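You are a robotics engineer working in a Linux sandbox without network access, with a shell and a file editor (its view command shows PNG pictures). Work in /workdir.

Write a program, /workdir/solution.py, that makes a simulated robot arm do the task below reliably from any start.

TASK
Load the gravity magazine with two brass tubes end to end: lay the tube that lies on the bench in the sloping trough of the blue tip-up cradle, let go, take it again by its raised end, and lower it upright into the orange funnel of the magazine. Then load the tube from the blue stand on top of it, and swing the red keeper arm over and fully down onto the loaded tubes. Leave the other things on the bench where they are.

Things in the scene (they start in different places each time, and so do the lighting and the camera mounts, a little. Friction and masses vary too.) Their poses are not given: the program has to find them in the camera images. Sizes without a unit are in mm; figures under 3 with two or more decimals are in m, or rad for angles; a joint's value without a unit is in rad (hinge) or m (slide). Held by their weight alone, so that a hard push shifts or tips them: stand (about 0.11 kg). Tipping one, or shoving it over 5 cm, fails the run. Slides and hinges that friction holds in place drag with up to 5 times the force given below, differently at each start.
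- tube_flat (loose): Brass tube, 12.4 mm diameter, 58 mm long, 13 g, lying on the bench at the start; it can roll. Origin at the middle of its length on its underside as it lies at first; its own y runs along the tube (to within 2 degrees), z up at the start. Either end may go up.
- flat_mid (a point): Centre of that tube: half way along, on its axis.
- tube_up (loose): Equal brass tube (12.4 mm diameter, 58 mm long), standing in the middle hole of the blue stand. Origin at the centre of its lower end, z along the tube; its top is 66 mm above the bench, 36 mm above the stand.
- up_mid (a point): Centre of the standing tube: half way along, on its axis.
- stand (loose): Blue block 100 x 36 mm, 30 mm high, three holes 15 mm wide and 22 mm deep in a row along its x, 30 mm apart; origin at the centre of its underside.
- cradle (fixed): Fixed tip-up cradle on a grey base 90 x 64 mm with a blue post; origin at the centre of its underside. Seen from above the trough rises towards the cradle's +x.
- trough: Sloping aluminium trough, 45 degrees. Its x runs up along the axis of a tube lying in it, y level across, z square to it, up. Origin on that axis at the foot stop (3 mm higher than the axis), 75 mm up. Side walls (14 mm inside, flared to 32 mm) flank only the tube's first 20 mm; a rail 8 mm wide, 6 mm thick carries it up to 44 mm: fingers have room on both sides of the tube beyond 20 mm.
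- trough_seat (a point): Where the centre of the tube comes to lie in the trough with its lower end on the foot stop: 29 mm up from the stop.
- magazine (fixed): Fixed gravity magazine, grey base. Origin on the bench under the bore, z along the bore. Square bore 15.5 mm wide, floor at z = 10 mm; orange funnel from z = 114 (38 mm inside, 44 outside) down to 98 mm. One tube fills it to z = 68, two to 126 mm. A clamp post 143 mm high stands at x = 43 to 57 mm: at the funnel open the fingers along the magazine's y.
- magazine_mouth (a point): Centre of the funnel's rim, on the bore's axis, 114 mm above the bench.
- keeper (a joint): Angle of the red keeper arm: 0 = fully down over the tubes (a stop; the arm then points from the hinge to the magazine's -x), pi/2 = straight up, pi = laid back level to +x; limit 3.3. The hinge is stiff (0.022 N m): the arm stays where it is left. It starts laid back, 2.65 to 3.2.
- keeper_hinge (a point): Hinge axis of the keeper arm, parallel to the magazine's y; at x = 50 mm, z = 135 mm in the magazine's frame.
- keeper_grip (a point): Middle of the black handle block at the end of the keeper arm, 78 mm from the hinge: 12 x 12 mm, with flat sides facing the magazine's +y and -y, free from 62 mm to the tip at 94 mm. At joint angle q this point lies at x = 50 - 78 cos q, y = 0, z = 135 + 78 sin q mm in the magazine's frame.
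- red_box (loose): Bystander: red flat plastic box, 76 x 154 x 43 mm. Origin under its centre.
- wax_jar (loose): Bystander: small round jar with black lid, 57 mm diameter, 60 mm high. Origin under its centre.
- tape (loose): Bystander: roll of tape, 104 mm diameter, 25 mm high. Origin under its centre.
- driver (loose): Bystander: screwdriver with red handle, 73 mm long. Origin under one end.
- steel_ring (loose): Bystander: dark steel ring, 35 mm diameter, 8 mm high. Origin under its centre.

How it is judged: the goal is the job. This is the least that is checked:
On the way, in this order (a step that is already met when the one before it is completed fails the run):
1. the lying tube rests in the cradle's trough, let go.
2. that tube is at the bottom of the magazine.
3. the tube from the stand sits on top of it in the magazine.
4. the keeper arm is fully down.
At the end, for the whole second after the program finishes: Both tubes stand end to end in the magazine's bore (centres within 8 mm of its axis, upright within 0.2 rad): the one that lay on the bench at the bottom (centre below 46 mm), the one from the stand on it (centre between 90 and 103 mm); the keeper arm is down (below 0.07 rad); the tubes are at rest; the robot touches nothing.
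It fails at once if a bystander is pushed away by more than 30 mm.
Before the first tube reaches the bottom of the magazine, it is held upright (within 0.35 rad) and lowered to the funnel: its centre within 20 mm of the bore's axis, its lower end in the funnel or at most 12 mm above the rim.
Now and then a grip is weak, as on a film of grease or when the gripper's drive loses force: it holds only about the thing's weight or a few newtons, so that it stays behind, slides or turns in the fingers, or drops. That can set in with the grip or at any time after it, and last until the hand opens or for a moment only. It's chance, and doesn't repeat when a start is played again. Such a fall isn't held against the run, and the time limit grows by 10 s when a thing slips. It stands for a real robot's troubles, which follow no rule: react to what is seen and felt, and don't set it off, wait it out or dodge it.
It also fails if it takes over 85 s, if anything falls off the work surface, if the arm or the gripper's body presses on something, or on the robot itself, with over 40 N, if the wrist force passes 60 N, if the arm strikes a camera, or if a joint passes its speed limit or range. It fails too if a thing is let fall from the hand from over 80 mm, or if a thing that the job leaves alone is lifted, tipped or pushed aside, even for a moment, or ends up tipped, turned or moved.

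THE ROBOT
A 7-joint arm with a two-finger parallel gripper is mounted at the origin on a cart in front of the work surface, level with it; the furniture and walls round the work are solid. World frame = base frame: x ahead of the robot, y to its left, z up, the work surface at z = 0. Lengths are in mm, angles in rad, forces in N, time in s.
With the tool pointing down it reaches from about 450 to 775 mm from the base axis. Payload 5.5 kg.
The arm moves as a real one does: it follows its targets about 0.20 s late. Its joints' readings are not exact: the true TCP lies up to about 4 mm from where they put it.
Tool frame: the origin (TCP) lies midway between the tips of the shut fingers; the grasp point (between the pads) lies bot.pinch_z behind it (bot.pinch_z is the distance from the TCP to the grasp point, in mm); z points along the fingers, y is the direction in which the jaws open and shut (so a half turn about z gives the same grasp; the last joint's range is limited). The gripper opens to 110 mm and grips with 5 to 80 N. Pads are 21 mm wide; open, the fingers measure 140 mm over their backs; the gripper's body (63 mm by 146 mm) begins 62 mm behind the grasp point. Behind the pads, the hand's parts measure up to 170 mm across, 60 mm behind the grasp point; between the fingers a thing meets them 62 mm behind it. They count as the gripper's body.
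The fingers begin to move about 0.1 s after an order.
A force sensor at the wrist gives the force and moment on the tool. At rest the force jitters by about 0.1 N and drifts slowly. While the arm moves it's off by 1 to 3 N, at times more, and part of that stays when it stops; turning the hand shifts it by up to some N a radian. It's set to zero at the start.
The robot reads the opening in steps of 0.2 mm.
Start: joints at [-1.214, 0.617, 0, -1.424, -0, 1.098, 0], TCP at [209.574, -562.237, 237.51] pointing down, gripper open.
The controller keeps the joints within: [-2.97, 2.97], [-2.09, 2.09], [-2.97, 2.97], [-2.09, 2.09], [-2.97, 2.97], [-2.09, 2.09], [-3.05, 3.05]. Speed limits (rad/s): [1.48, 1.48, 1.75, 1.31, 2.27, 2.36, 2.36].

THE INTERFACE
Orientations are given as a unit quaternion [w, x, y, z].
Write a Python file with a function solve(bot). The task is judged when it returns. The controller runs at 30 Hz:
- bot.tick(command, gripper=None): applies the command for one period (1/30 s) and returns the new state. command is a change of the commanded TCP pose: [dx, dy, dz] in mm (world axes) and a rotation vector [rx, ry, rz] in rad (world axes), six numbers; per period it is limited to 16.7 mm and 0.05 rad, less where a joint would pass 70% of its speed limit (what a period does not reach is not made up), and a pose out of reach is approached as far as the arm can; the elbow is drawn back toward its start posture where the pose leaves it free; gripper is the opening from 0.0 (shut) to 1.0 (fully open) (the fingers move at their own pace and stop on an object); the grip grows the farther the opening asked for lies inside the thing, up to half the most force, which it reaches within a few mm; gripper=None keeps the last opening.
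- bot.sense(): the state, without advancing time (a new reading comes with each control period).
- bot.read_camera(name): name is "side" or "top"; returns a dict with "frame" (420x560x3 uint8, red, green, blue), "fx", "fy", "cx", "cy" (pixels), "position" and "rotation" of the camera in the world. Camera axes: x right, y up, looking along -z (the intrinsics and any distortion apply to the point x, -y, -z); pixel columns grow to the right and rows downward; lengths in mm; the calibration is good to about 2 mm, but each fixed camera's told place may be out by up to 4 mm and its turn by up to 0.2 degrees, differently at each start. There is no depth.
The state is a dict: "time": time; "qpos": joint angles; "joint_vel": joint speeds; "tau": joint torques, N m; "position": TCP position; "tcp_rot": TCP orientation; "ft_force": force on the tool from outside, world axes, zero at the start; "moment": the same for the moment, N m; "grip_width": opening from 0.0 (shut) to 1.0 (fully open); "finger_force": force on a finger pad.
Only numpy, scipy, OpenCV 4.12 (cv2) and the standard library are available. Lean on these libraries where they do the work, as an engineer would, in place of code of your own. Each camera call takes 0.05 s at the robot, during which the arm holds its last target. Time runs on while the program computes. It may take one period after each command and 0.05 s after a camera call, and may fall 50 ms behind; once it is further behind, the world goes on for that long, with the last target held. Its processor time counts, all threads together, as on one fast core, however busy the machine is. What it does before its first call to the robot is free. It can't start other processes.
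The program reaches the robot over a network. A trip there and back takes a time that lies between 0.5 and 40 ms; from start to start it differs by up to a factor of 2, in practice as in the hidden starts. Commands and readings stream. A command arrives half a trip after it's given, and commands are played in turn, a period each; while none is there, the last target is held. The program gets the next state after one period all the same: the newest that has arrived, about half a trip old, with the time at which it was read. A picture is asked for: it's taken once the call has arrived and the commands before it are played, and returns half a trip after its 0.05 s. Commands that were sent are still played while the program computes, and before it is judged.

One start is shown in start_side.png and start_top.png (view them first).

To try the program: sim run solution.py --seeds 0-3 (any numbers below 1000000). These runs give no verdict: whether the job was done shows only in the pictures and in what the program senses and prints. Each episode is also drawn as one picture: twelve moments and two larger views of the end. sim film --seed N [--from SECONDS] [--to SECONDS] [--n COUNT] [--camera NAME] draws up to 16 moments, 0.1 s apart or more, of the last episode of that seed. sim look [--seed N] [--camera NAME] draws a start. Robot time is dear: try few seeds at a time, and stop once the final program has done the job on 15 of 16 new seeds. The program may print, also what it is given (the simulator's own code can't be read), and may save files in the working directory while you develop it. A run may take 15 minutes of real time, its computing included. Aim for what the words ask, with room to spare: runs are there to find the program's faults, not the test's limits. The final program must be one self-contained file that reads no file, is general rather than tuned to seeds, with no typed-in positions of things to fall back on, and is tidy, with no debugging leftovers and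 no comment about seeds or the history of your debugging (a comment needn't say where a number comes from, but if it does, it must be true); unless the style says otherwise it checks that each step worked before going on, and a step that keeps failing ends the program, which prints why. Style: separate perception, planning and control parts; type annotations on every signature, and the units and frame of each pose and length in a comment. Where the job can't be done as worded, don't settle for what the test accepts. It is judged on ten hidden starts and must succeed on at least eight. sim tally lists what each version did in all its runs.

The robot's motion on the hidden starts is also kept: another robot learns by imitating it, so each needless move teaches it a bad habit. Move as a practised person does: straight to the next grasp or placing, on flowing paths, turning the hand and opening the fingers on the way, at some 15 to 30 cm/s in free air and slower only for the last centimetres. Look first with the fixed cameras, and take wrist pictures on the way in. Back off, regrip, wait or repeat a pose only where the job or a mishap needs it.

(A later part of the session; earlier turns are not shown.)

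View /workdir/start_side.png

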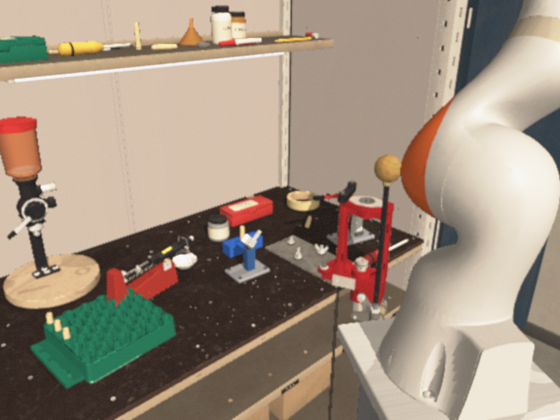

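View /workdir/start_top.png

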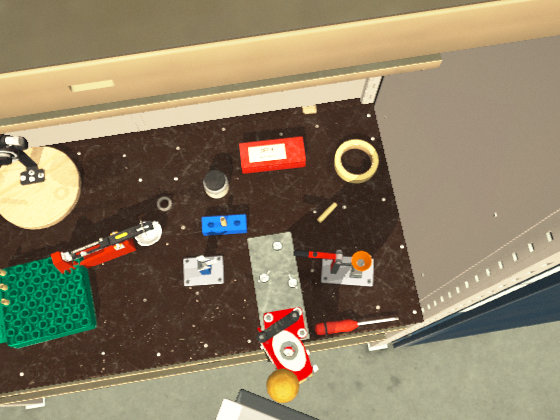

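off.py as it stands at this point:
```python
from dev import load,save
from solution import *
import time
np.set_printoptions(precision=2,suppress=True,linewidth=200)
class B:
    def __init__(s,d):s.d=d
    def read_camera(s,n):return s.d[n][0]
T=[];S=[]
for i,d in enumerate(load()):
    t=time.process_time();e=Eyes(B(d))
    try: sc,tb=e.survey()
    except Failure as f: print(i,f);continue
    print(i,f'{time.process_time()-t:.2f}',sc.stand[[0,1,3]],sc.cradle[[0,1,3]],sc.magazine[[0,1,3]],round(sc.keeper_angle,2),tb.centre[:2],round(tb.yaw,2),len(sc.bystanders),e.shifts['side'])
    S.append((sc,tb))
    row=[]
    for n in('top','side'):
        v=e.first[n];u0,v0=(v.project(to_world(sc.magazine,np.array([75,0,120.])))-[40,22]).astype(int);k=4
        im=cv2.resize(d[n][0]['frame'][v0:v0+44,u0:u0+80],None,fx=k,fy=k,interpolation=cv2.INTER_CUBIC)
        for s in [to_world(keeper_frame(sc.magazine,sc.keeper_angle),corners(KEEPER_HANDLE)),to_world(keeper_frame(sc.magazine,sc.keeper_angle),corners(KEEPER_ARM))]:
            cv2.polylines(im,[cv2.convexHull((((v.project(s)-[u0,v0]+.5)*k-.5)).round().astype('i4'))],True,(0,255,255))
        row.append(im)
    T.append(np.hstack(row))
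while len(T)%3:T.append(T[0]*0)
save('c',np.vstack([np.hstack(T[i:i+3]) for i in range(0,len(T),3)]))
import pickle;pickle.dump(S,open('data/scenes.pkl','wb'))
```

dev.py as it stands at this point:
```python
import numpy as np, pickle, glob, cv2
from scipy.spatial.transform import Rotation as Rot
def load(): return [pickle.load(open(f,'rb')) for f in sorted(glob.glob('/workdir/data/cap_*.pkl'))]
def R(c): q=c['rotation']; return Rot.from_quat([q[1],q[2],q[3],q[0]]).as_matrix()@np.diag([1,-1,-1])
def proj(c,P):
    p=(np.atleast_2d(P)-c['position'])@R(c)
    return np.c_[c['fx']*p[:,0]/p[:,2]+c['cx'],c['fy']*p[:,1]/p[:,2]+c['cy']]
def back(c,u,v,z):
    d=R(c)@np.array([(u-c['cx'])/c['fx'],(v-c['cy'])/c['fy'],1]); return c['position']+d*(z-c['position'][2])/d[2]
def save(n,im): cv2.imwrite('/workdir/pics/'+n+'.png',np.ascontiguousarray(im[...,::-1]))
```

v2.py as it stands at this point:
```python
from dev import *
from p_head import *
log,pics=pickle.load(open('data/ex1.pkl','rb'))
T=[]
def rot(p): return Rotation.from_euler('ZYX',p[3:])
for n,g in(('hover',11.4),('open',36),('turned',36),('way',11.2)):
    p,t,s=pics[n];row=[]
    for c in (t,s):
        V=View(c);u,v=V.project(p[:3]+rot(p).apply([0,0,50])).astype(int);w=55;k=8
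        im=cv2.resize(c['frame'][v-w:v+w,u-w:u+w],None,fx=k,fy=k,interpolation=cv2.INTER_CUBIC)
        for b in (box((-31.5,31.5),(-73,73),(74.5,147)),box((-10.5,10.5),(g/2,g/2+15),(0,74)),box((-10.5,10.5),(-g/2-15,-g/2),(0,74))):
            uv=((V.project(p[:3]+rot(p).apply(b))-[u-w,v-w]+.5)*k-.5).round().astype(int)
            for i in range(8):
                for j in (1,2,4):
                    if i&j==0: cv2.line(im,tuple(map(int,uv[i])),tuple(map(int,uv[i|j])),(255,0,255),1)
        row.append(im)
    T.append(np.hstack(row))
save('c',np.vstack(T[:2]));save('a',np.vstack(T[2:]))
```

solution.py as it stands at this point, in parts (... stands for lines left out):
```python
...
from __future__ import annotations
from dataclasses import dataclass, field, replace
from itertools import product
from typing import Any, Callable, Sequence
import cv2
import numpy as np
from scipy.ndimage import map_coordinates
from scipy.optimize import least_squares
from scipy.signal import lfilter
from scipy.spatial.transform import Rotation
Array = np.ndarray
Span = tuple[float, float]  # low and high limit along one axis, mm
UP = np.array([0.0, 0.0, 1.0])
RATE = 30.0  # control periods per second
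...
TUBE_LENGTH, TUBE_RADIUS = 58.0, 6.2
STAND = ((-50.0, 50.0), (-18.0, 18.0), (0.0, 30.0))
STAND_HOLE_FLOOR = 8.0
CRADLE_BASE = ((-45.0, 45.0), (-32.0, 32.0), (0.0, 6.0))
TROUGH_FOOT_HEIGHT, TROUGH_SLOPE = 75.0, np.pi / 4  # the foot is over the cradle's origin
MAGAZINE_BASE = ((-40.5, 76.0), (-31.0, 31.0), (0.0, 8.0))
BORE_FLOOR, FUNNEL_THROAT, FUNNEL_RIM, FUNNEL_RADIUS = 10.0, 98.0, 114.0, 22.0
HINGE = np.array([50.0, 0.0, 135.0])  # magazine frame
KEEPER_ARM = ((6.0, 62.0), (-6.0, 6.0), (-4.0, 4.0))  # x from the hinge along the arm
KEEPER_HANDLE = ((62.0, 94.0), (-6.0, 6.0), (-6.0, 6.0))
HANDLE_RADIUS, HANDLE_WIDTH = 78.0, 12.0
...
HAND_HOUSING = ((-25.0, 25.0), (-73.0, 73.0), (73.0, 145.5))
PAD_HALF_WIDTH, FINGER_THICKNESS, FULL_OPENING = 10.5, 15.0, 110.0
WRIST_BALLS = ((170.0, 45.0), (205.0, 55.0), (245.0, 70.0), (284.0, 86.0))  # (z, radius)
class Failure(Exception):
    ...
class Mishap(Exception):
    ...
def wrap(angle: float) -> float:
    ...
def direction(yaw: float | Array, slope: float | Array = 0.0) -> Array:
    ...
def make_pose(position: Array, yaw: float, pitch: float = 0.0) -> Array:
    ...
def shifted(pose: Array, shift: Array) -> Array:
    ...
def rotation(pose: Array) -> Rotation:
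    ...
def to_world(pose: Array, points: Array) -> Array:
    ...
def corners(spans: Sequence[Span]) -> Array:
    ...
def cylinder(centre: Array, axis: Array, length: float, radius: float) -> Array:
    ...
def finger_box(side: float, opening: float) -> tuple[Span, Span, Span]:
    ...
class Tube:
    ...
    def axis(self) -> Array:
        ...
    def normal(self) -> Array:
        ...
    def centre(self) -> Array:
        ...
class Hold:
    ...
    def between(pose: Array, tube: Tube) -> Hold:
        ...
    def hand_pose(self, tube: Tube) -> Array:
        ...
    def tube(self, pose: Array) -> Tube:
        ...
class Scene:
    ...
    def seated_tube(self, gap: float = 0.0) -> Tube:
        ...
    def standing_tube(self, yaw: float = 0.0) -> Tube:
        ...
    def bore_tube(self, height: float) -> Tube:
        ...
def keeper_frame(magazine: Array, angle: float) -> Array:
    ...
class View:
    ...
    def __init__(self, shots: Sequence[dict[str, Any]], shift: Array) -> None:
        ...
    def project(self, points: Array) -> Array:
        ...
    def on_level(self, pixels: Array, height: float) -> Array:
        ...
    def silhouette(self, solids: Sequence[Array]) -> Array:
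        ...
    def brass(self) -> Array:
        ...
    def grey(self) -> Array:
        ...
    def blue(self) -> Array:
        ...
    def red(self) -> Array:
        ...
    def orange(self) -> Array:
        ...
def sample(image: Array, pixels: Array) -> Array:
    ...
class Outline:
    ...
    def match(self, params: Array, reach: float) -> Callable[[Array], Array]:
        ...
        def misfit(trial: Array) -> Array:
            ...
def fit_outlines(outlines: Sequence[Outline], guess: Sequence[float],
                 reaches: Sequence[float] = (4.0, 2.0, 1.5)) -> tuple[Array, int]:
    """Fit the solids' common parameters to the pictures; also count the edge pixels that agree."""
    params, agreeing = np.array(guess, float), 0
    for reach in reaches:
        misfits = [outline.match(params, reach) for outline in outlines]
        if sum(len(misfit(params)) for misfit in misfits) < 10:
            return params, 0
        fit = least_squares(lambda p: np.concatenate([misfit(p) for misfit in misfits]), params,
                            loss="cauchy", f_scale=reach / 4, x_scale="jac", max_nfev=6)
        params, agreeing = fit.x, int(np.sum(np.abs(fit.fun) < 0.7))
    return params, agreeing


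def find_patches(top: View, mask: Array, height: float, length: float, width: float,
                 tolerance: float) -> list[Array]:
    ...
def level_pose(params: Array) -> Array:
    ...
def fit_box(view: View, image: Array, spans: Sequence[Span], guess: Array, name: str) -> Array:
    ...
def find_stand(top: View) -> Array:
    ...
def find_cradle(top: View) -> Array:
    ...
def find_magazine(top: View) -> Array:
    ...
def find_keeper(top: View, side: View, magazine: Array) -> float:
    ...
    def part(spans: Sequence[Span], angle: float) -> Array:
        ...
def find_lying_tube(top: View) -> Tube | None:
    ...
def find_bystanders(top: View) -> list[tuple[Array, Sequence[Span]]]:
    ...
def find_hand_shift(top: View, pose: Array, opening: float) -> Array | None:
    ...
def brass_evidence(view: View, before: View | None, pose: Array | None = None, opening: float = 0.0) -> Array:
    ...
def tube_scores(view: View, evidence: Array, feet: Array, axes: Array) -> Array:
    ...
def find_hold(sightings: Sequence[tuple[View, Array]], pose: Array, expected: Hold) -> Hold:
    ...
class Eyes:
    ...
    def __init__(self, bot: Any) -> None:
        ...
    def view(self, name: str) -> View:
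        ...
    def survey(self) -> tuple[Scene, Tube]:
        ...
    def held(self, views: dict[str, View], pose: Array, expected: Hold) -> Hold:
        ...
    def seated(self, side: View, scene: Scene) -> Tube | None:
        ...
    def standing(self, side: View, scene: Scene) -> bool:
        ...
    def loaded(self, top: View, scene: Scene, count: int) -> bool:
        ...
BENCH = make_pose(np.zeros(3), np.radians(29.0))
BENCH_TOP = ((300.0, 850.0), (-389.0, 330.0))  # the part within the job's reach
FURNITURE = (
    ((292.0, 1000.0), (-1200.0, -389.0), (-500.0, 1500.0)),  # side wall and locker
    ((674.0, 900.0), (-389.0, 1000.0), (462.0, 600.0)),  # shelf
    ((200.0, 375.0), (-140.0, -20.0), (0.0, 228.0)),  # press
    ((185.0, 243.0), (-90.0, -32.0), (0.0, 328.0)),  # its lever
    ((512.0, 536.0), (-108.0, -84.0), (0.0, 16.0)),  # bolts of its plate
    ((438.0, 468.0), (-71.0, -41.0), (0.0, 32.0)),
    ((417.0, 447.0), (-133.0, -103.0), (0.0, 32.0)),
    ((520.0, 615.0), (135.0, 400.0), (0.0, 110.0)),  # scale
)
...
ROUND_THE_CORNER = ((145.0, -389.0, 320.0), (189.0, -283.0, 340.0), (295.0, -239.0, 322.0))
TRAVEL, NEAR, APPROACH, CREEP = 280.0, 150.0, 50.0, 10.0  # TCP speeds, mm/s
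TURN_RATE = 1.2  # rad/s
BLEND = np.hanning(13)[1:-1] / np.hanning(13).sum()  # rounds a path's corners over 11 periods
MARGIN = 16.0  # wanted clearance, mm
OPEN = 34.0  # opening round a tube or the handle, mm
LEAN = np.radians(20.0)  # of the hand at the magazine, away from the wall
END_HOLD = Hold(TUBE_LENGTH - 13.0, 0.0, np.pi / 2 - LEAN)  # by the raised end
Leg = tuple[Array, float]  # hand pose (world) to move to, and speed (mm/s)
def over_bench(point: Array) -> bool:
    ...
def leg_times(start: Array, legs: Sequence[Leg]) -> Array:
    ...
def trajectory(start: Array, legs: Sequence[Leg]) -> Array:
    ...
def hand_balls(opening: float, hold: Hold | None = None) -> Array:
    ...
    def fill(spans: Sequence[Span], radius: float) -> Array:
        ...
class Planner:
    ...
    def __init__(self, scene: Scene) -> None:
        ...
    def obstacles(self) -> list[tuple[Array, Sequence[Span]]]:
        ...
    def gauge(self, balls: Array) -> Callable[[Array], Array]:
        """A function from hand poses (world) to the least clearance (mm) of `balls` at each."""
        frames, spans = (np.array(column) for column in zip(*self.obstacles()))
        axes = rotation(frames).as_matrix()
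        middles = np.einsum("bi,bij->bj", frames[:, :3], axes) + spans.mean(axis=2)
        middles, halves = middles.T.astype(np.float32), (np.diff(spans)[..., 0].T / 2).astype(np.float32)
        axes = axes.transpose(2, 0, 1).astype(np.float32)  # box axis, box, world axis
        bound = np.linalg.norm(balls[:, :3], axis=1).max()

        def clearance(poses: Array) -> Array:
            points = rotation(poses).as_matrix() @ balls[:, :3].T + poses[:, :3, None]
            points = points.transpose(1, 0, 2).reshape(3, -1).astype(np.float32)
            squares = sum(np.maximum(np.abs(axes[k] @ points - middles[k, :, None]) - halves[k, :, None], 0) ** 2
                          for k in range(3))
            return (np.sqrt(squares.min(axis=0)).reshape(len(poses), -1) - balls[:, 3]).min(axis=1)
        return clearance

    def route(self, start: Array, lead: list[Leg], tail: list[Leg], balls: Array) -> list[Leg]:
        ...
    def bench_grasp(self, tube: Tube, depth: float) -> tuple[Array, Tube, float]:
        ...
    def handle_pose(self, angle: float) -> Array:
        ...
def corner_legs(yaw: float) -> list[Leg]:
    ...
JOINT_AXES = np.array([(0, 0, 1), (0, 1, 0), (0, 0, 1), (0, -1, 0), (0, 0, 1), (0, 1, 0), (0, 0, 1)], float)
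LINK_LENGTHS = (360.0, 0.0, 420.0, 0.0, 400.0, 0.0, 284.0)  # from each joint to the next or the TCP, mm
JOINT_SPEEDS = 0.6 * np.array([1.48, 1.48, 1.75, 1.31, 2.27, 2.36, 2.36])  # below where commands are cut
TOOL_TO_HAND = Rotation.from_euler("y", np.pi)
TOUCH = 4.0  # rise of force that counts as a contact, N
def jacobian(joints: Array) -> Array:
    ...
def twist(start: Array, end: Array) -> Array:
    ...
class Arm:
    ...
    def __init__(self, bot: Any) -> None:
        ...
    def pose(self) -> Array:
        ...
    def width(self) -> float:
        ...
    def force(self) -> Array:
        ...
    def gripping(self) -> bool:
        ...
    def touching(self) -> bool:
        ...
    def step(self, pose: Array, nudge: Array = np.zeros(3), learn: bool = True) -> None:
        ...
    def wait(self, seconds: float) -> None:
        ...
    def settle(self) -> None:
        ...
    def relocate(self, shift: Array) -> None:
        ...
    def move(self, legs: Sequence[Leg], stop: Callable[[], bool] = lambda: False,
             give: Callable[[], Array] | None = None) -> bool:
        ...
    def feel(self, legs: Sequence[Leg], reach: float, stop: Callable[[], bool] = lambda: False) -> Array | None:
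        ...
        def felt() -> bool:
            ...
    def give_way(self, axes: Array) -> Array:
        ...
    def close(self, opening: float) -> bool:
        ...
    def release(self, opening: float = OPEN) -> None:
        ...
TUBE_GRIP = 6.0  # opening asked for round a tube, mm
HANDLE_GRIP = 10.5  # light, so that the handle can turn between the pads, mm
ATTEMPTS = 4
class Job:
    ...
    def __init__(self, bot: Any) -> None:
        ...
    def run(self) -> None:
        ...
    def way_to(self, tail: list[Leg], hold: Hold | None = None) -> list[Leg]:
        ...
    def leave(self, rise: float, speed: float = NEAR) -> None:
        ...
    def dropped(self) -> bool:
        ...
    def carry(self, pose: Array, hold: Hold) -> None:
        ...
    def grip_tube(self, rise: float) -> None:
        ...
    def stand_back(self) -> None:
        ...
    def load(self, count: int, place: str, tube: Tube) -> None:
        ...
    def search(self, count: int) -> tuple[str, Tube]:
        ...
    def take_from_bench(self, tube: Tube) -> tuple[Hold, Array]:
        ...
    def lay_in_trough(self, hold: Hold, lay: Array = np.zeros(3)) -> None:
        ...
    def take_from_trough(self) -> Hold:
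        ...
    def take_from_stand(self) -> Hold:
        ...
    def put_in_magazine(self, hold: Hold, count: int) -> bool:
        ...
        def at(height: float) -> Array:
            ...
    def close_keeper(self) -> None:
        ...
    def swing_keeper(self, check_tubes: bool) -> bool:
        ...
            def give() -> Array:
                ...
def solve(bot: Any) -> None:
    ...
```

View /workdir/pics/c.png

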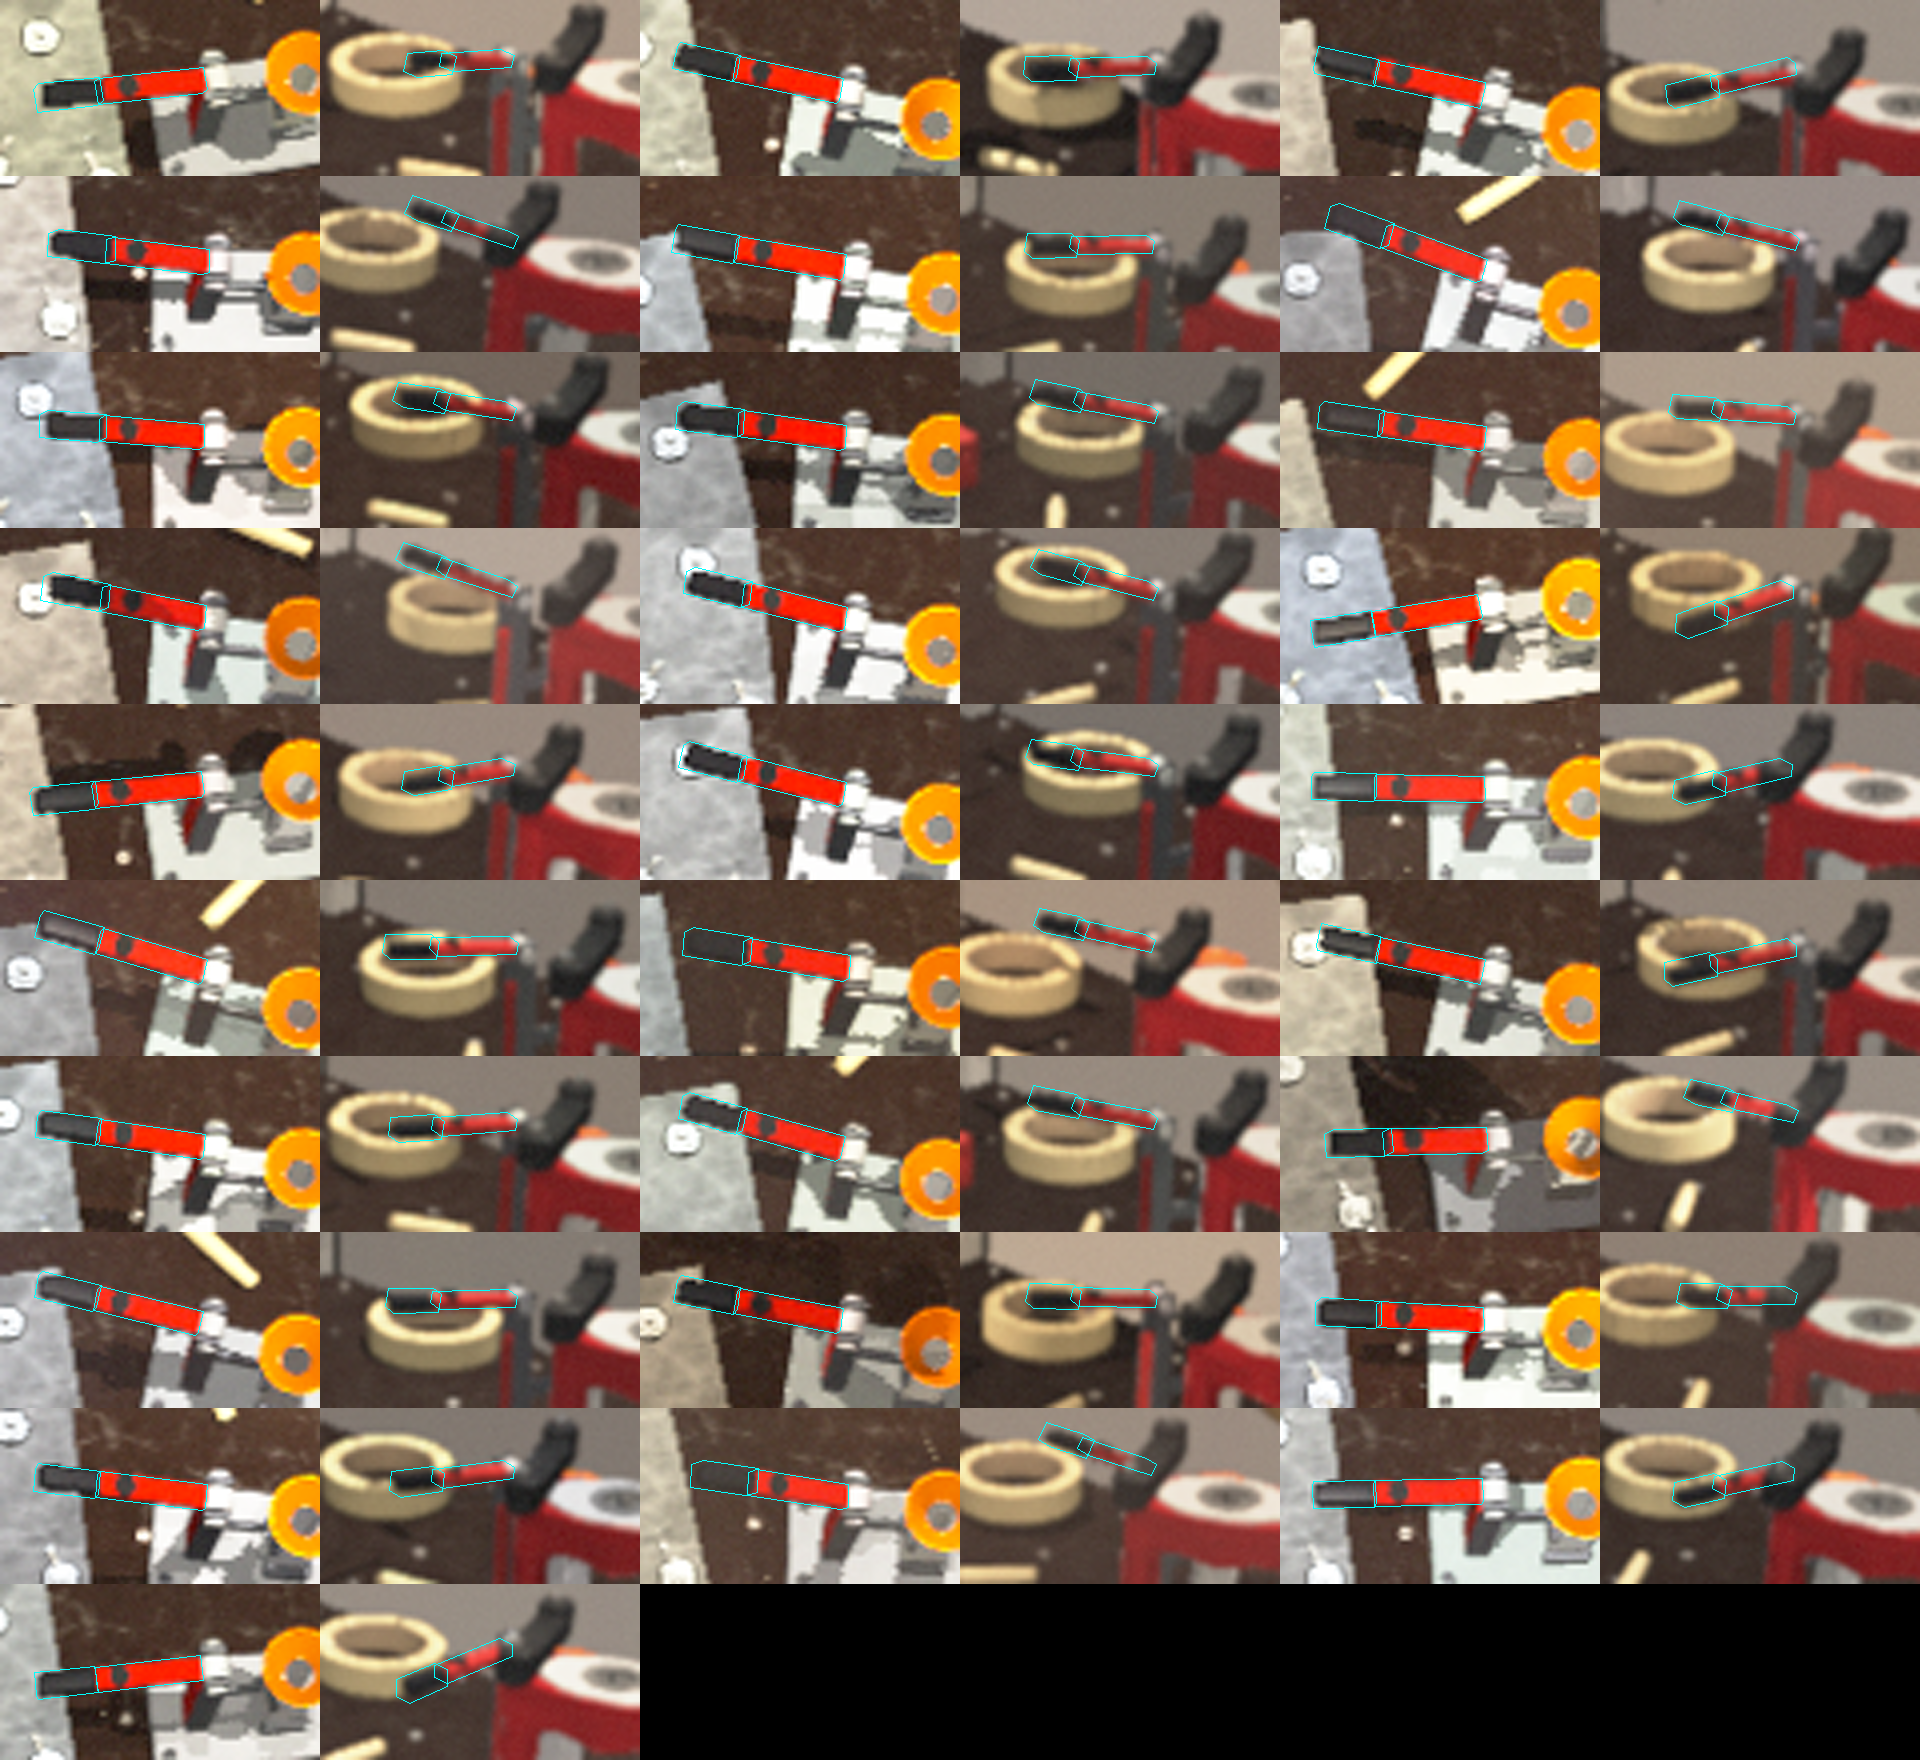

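```bash
cd /workdir; python3 - <<'E'
s=open('solution.py').read()
s=s.replace('''loss="cauchy", f_scale=reach / 4, x_scale="jac", max_nfev=6)''','''loss="soft_l1" if reach > 2 else "cauchy", f_scale=reach / 3, max_nfev=15)''')
s=s.replace("        bound = np.linalg.norm(balls[:, :3], axis=1).max()\n","")
open('solution.py','w').write(s)
E
export OMP_NUM_THREADS=1; python3 off.py | cut -c1-170
cat > off2.py <<'E'
from dev import load,save
from solution import *
import solution as S, pickle,time
np.set_printoptions(precision=2,suppress=True,linewidth=200)
log,pics=pickle.load(open('data/ex1.pkl','rb'))
class B:
    def read_camera(s,n):return pics[s.k][1 if n=='top' else 2]
b=B();b.k='start';e=Eyes(b);sc,tb=e.survey();print(e.shifts)
for k,g in(('hover',11.4),('placed',11.4),('open',36),('turned',36),('regrasp',36),('lifted',11.2)):
    b.k=k;p=pics[k][0];t=time.process_time();print(k,end=' ');d=find_hand_shift(e.view('top'),p,g)
    for off in ([6,5,0],[-7,3,0],[2,-8,0]): print('    ',find_hand_shift(e.view('top'),shifted(p,off),g)+off)
print(time.process_time()-t)
for k in('open','turned','regrasp','hover','lifted'):
    b.k=k;print(k,end=' ');e.seated(e.view('side'),sc);e.standing(e.view('side'),sc)
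for k,h,n in(('hover',Hold(42,-4.7,0),('top','side')),('lifted',END_HOLD,('top','side')),('way',END_HOLD,('side',)),('high',END_HOLD,('side',))):
    b.k=k;t=time.process_time();e.held({x:e.view(x) for x in n},pics[k][0],h);print(time.process_time()-t)
    e.held({x:e.view(x) for x in n},pics[k][0],replace(h,angle=h.angle-.4))
    e.held({x:e.view(x) for x in n},pics[k][0],replace(h,along=h.along-8))
# furniture: bolts
for d in load()[:8]:
    v=View(d['top'],np.zeros(2));r=[]
    for c in ((524,-96),(453,-56),(432,-118)):
        P=to_world(BENCH,np.array([[c[0]+a,c[1]+b,10.] for a in range(-20,21) for b in range(-20,21)]));w=sample(v.b,v.project(P));w=w>np.percentile(w,85)
        r.append(rotation(BENCH).inv().apply(P[w].mean(0))[:2].round())
    print(r)
E
python3 off2.py | grep -v "^DBG hand"
```

```text
0 0.08 [483.43 312.7    2.01] [384.14 312.04  -1.03] [505.48  27.83   2.08] 2.89 [579.56  86.35] 0.99 5 [ 3.01 -1.57]
1 0.07 [508.84 303.06   2.06] [405.82 280.36  -1.17] [500.81  -5.89   1.74] 2.99 [627.31  98.13] 0.78 5 [-1.6  -0.19]
2 0.07 [517.23 309.4    2.26] [414.75 298.03  -1.03] [516.94  -8.03   1.71] 3.07 [622.06  89.3 ] 1.4 5 [-0.28  2.56]
3 0.07 [488.65 294.05   2.06] [387.   288.66  -0.94] [489.43 -11.85   1.94] 2.7 [590.04  92.61] 1.07 5 [-0.79 -1.36]
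4 0.06 [497.85 312.12   2.05] [380.78 306.66  -0.87] [522.86   3.73   1.73] 3.02 [619.23 111.07] 1.88 5 [ 0.19 -0.38]
5 0.06 [510.09 313.99   1.96] [405.13 289.    -0.95] [525.66  16.31   1.73] 2.77 [600.25  82.04] 2.56 5 [-0.79 -1.59]
6 0.06 [495.5  313.5    2.31] [365.87 311.77  -0.88] [498.25  16.43   1.9 ] 2.79 [608.04  96.8 ] 0.88 5 [-0.18 -1.4 ]
7 0.06 [501.07 295.46   1.97] [410.68 271.4   -0.9 ] [515.    21.36   1.79] 2.82 [628.1  104.71] 2.88 5 [-0.72 -0.57]
8 0.06 [514.89 311.5    2.13] [372.83 303.05  -1.09] [528.5   -8.9    1.76] 2.94 [583.38 102.44] 2.66 5 [-1.16  0.13]
9 0.07 [481.55 284.55   2.14] [367.66 314.07  -0.96] [500.96  19.89   1.84] 2.71 [578.63  60.4 ] 1.52 5 [-2.14 -3.56]
10 0.06 [513.97 306.89   1.95] [401.35 298.49  -1.22] [494.27  23.55   1.83] 2.75 [590.22 103.96] 1.91 5 [-1.18  2.67]
11 0.06 [499.42 291.85   1.93] [384.27 289.55  -1.24] [499.09  23.81   2.01] 3.14 [588.01  91.57] 1.98 5 [ 2.1  -1.67]
12 0.07 [499.98 312.99   2.17] [390.31 309.33  -1.07] [521.37   1.59   2.05] 3.01 [584.96 100.64] 1.1 5 [ 1.51 -0.86]
13 0.06 [512.27 287.78   1.89] [378.08 303.    -0.86] [496.5   24.85   1.77] 2.85 [599.22 112.22] 0.79 5 [-0.45 -0.12]
14 0.06 [498.95 293.92   2.17] [395.47 312.79  -0.86] [508.77 -13.64   2.  ] 3.07 [578.18  83.35] 2.81 5 [0.87 0.43]
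15 0.06 [513.62 311.75   2.12] [371.62 305.44  -1.08] [515.55  19.36   1.72] 2.98 [594.41  75.51] 2.76 5 [1.03 0.31]
16 0.06 [482.5  294.41   1.88] [381.59 291.    -0.93] [519.58 -10.93   1.85] 2.77 [600.44  94.38] 0.77 5 [ 1.61 -1.49]
17 0.06 [489.89 298.31   2.3 ] [394.59 303.2   -1.06] [503.65  16.52   1.73] 3.18 [613.04 101.11] 1.96 5 [ 0.44 -0.39]
18 0.06 [507.77 287.99   1.92] [364.77 306.43  -1.28] [509.32  -3.21   1.84] 3.01 [607.45  65.51] 1.03 5 [-0.65 -2.01]
19 0.06 [513.86 318.16   2.05] [402.67 310.33  -1.15] [505.42  27.32   1.73] 2.82 [598.81  89.7 ] 2.69 5 [ 1.01 -1.05]
20 0.06 [484.92 288.76   2.13] [412.82 278.82  -1.15] [489.03  -4.66   1.98] 2.71 [600.95  74.59] 2.67 4 [-1.37 -1.46]
21 0.06 [509.62 296.27   2.34] [418.26 294.52  -0.82] [524.11  11.29   1.74] 2.99 [591.03  74.03] 1.19 5 [3.14 2.37]
22 0.06 [501.57 295.5    1.87] [409.9  277.41  -0.94] [517.36   6.5    1.74] 2.98 [604.2   95.31] 2.23 5 [-0.63  0.73]
23 0.06 [502.39 302.6    2.07] [414.93 307.57  -1.28] [500.98 -12.59   1.95] 2.91 [596.86  63.82] 2.68 4 [-0.05  0.03]
24 0.06 [505.6  312.48   2.32] [390.08 315.62  -0.93] [496.12   4.87   1.91] 3.0 [573.71  84.37] 0.76 1 [ 3.08 -2.45]
25 0.06 [487.62 307.03   2.02] [371.21 313.56  -1.24] [488.99 -20.07   1.85] 2.66 [601.69 102.65] 1.38 5 [-1.7  -1.52]
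26 0.06 [487.36 303.58   2.32] [389.57 301.95  -1.02] [503.65  -6.63   1.99] 3.11 [599.65 109.38] 2.66 5 [ 0.93 -0.61]
27 0.06 [506.23 311.91   2.06] [398.38 276.65  -1.27] [517.02  -6.32   2.03] 3.23 [605.18 113.78] 2.09 5 [0.16 0.91]
{'top': array([0., 0.]), 'side': array([-0.28,  2.57])}
hover DBG hand shift [1.17 0.88] 154
     [1.16 0.98 0.  ]
     [1.31 0.62 0.  ]
     [1.1  1.03 0.  ]
placed DBG hand shift [1.27 0.87] 152
     [1.23 0.99 0.  ]
     [1.34 0.74 0.  ]
     [1.21 1.04 0.  ]
open DBG hand shift [1.41 0.82] 148
     [1.41 0.88 0.  ]
     [1.57 0.5  0.  ]
     [1.33 0.97 0.  ]
turned DBG hand shift [ 1.78 -0.94] 46
Traceback (most recent call last):
  File "/workdir/off2.py", line 11, in <module>
    for off in ([6,5,0],[-7,3,0],[2,-8,0]): print('    ',find_hand_shift(e.view('top'),shifted(p,off),g)+off)
                                                         ~~~~~~~~~~~~~~~~~~~~~~~~~~~~~~~~~~~~~~~~~~~~~~~^~~~
TypeError: unsupported operand type(s) for +: 'NoneType' and 'list'
```

```bash
cd /workdir; sed -i 's/^    for off in.*$//; s/print(k,end=. .);d=/d=/' off2.py; cat >> off2.py <<'E'
def free(keys):
  O=[]
  for n,(k,op) in enumerate(keys):
    b.k=k;pose=pics[k][0];top=e.view('top')
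    parts = [HAND_HOUSING, finger_box(1.0, op), finger_box(-1.0, op)]
    solids = [to_world(pose, corners(part)) for part in parts]
    back = rotation(pose).apply(UP)
    wrist = [cylinder(pose[:3] + z * back, back, radius, radius) for z, radius in WRIST_BALLS]
    between = to_world(pose, corners((parts[1][0], (-op / 2, op / 2), parts[1][2])))
    row=[]
    for j in range(3):
        hidden = cv2.dilate(top.silhouette(wrist + ([solids[0], between] if j else solids[1:])), np.ones((5, 5), np.uint8))
        o=Outline(top,top.grey(),lambda p,s=solids[j]:s+p[0]*direction(pose[3])+p[1]*direction(pose[3]+np.pi/2),hidden)
        print(k,j,fit_outlines([o],[0,0],(3,2,1.5)))
        if j==0:
            m=o.match(np.array([0,0.]),3)(np.array([0,0.]));print((m*2).round(1))
free([('hover',11.4),('open',36),('turned',36),('regrasp',36)])
E
OMP_NUM_THREADS=1 python3 off2.py | sed 's/np.float64//g'
```

```text
{'top': array([0., 0.]), 'side': array([-0.28,  2.57])}
DBG hand shift [1.17 0.88] 154
DBG hand shift [1.27 0.87] 152
DBG hand shift [1.41 0.82] 148
DBG hand shift [ 1.78 -0.94] 46
DBG hand shift [ 1.7  -0.75] 36
DBG hand shift [ 2.06 -1.23] 48
0.01073148700000004
open DBG seated [ 0.11  0.06  0.01 -0.05 -0.11 -0.18 -0.23 -0.3 ]
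DBG standing 0.74447125
turned DBG seated [0.92 0.9  0.85 0.78 0.72 0.65 0.58 0.52]
DBG standing 0.48987278
regrasp DBG seated [0.91 0.88 0.83 0.77 0.7  0.64 0.57 0.5 ]
DBG standing 0.48060903
hover DBG seated [-1. -1. -1. -1. -1. -1. -1. -1.]
DBG standing 0.74408656
lifted DBG seated [-0.41 -0.37 -0.33 -0.3  -0.28 -0.26 -0.25 -0.25]
DBG standing 0.51765716
DBG hold Hold(along=42, above=-4.7, angle=0) Hold(along=(38.0), above=(-6.0), angle=(0.06981317007977318)) 0.64 0.64
0.027158342000000002
DBG hold Hold(along=42, above=-4.7, angle=-0.4) Hold(along=(38.0), above=(-6.0), angle=(0.08869219055841226)) 0.63 0.14
DBG hold Hold(along=34, above=-4.7, angle=0) Hold(along=(38.0), above=(-6.0), angle=(0.06981317007977318)) 0.64 0.62
DBG hold Hold(along=45.0, above=0.0, angle=(1.2217304763960306)) Hold(along=(45.0), above=(-8.0), angle=(1.4311699866353502)) 1.19 1.13
0.027701413000000064
DBG hold Hold(along=45.0, above=0.0, angle=(0.8217304763960306)) Hold(along=(47.0), above=(-8.0), angle=(1.4500490071139893)) 1.19 0.62
DBG hold Hold(along=37.0, above=0.0, angle=(1.2217304763960306)) Hold(along=(45.0), above=(-8.0), angle=(1.4311699866353502)) 1.19 1.0
DBG hold Hold(along=45.0, above=0.0, angle=(1.2217304763960306)) Hold(along=(45.0), above=(0.0), angle=(1.2217304763960306)) 0.38 0.38
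0.014813111999999906
DBG hold Hold(along=45.0, above=0.0, angle=(0.8217304763960306)) Hold(along=(45.0), above=(2.0), angle=(1.1707963267948964)) 0.39 -0.21
DBG hold Hold(along=37.0, above=0.0, angle=(1.2217304763960306)) Hold(along=(45.0), above=(0.0), angle=(1.2217304763960306)) 0.38 0.36
DBG hold Hold(along=45.0, above=0.0, angle=(1.2217304763960306)) Hold(along=(43.0), above=(-2.0), angle=(1.2915436464758039)) 0.34 0.34
0.013814851999999989
DBG hold Hold(along=45.0, above=0.0, angle=(0.8217304763960306)) Hold(along=(43.0), above=(0.0), angle=(1.2406094968746697)) 0.34 -0.16
DBG hold Hold(along=37.0, above=0.0, angle=(1.2217304763960306)) Hold(along=(43.0), above=(-2.0), angle=(1.2915436464758039)) 0.34 0.31
[array([519., -89.]), array([451., -50.]), array([ 432., -111.])]
[array([524., -96.]), array([455., -56.]), array([ 434., -118.])]
[array([523., -97.]), array([454., -57.]), array([ 433., -118.])]
[array([518., -98.]), array([449., -59.]), array([ 429., -119.])]
[array([515., -93.]), array([447., -52.]), array([ 428., -113.])]
[array([520., -96.]), array([452., -57.]), array([ 432., -118.])]
[array([518., -95.]), array([449., -56.]), array([ 431., -116.])]
[array([521., -95.]), array([453., -55.]), array([ 433., -117.])]
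hover 0 (array([-0.27,  1.39]), 127)
[ 3.1  2.3  1.5  1.9  2.   1.5  1.4  1.2  1.5  1.8  1.4  1.7  1.7  1.3  1.6  1.1  1.7  1.5  1.2  1.4  1.5  1.4  1.3  1.5  1.5  1.6  1.5  1.5  1.6  1.1  1.6  1.7  1.7  1.7  1.8  1.7  1.8  1.8  1.9
  2.   1.8  1.9  1.8  1.9  2.   2.2  2.9  4.3  2.6  2.1  0.8  0.7  0.9  1.   1.1  1.3  1.2  1.1  1.1  0.8  0.8 -0.9 -1.2 -1.1 -1.2 -0.9 -1.  -0.8 -0.9 -0.8 -0.7 -1.  -1.2 -0.9 -1.2 -0.9 -1.3 -1.6
 -1.2 -0.9 -0.5 -0.  -3.1 -5.2 -2.5 -0.6 -0.6 -0.8 -1.2 -1.3 -1.2 -1.2 -1.2 -1.1 -1.2 -1.2 -1.3 -1.3 -1.3 -0.9 -1.  -1.2 -1.  -1.  -0.7  0.   0.7  0.4  0.3  0.2  0.   0.1  0.3  0.5  0.6  0.3  0.1
 -0.1  0.1  0.1  0.3  0.5  0.7  0.3  0.3  0.3 -1.5 -2.  -2.4 -3.1  1.7  1.8  2.   1.8  1.8  1.6  1.9  1.7  1.9  1.8  1.3  0.7  1.2  1.4  1.7  1.6  1.6  3.1]
hover 1 (array([2.91, 1.07]), 26)
hover 2 (array([ 2.88, -3.47]), 13)
open 0 (array([-0.16,  1.52]), 121)
[ 2.8  1.9  1.7  1.9  1.3  1.5  1.5  1.3  1.5  1.4  1.5  1.8  1.3  1.3  1.4  1.5  1.6  1.6  1.6 -1.  -2.3  1.6  1.6  1.7  1.7  1.6  1.8  1.7  1.7  1.9  1.7  1.7  1.8  1.8  1.8  1.9  1.9  1.9  1.9
  1.9  2.   2.   2.1  2.1  2.2  2.6  5.   2.4  1.8  1.2  0.8  1.2  0.9  0.8  1.   1.2  1.3  1.4 -0.9 -0.9 -0.9 -0.9 -0.6 -0.7 -0.6 -0.8 -1.  -1.  -0.9 -1.2 -0.8 -1.1 -1.1 -1.5 -1.4 -1.4 -1.5 -1.5
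 -1.3 -1.1 -1.2 -1.3 -1.4 -1.5 -1.4 -1.3 -1.3 -1.2 -1.1 -1.2 -1.2 -0.9 -1.2 -1.2 -1.2 -1.4 -1.1 -0.8 -0.8 -1.  -0.6  0.   0.5 -0.1  0.1  0.3  0.5 -0.1  0.1  0.2  0.2  0.1 -0.   0.   0.4  0.2 -1.2
 -2.  -1.6 -2.   0.4  0.8  1.5  1.8  1.9  1.6  1.1  1.5  1.7  1.8  1.9  1.7  1.9  1.5  1.2  1.1  1.3  1.5  2.3]
open 1 (array([3.04, 1.23]), 25)
open 2 (array([5.49, 5.94]), 23)
turned 0 (array([1.86, 1.  ]), 39)
[-0.8  1.3  1.2  1.3  1.1  1.1  0.6  0.8  1.1  1.   1.1  1.2  1.3  1.7  1.8  1.7  2.   3.9 -1.6  2.6  1.8  1.5  1.7  1.9  2.   1.4  1.6  1.7  1.8  1.8  1.8  2.1  2.3  2.   1.4  1.7  2.   2.1  2.3
  2.3  1.9  1.9  2.1  1.9  2.1  2.3  2.4  1.5  2.1  1.8  2.1  2.7  1.3  1.1  1.3]
turned 1 (array([0., 0.]), 0)
turned 2 (array([0., 0.]), 0)
regrasp 0 (array([1.99, 0.93]), 30)
[-2.6  0.6  0.8  0.9  1.1  1.2  1.3  1.3  1.   1.4  0.7  0.8  0.9  0.8  0.9  1.   1.2  1.4  1.6  1.5  1.7  1.9  3.6  3.4  2.7  1.7  1.8 -4.7 -2.8  1.   1.7  2.2  1.7  1.6  2.1  1.7  2.   1.6  1.4]
regrasp 1 (array([0., 0.]), 0)
regrasp 2 (array([0., 0.]), 0)
```

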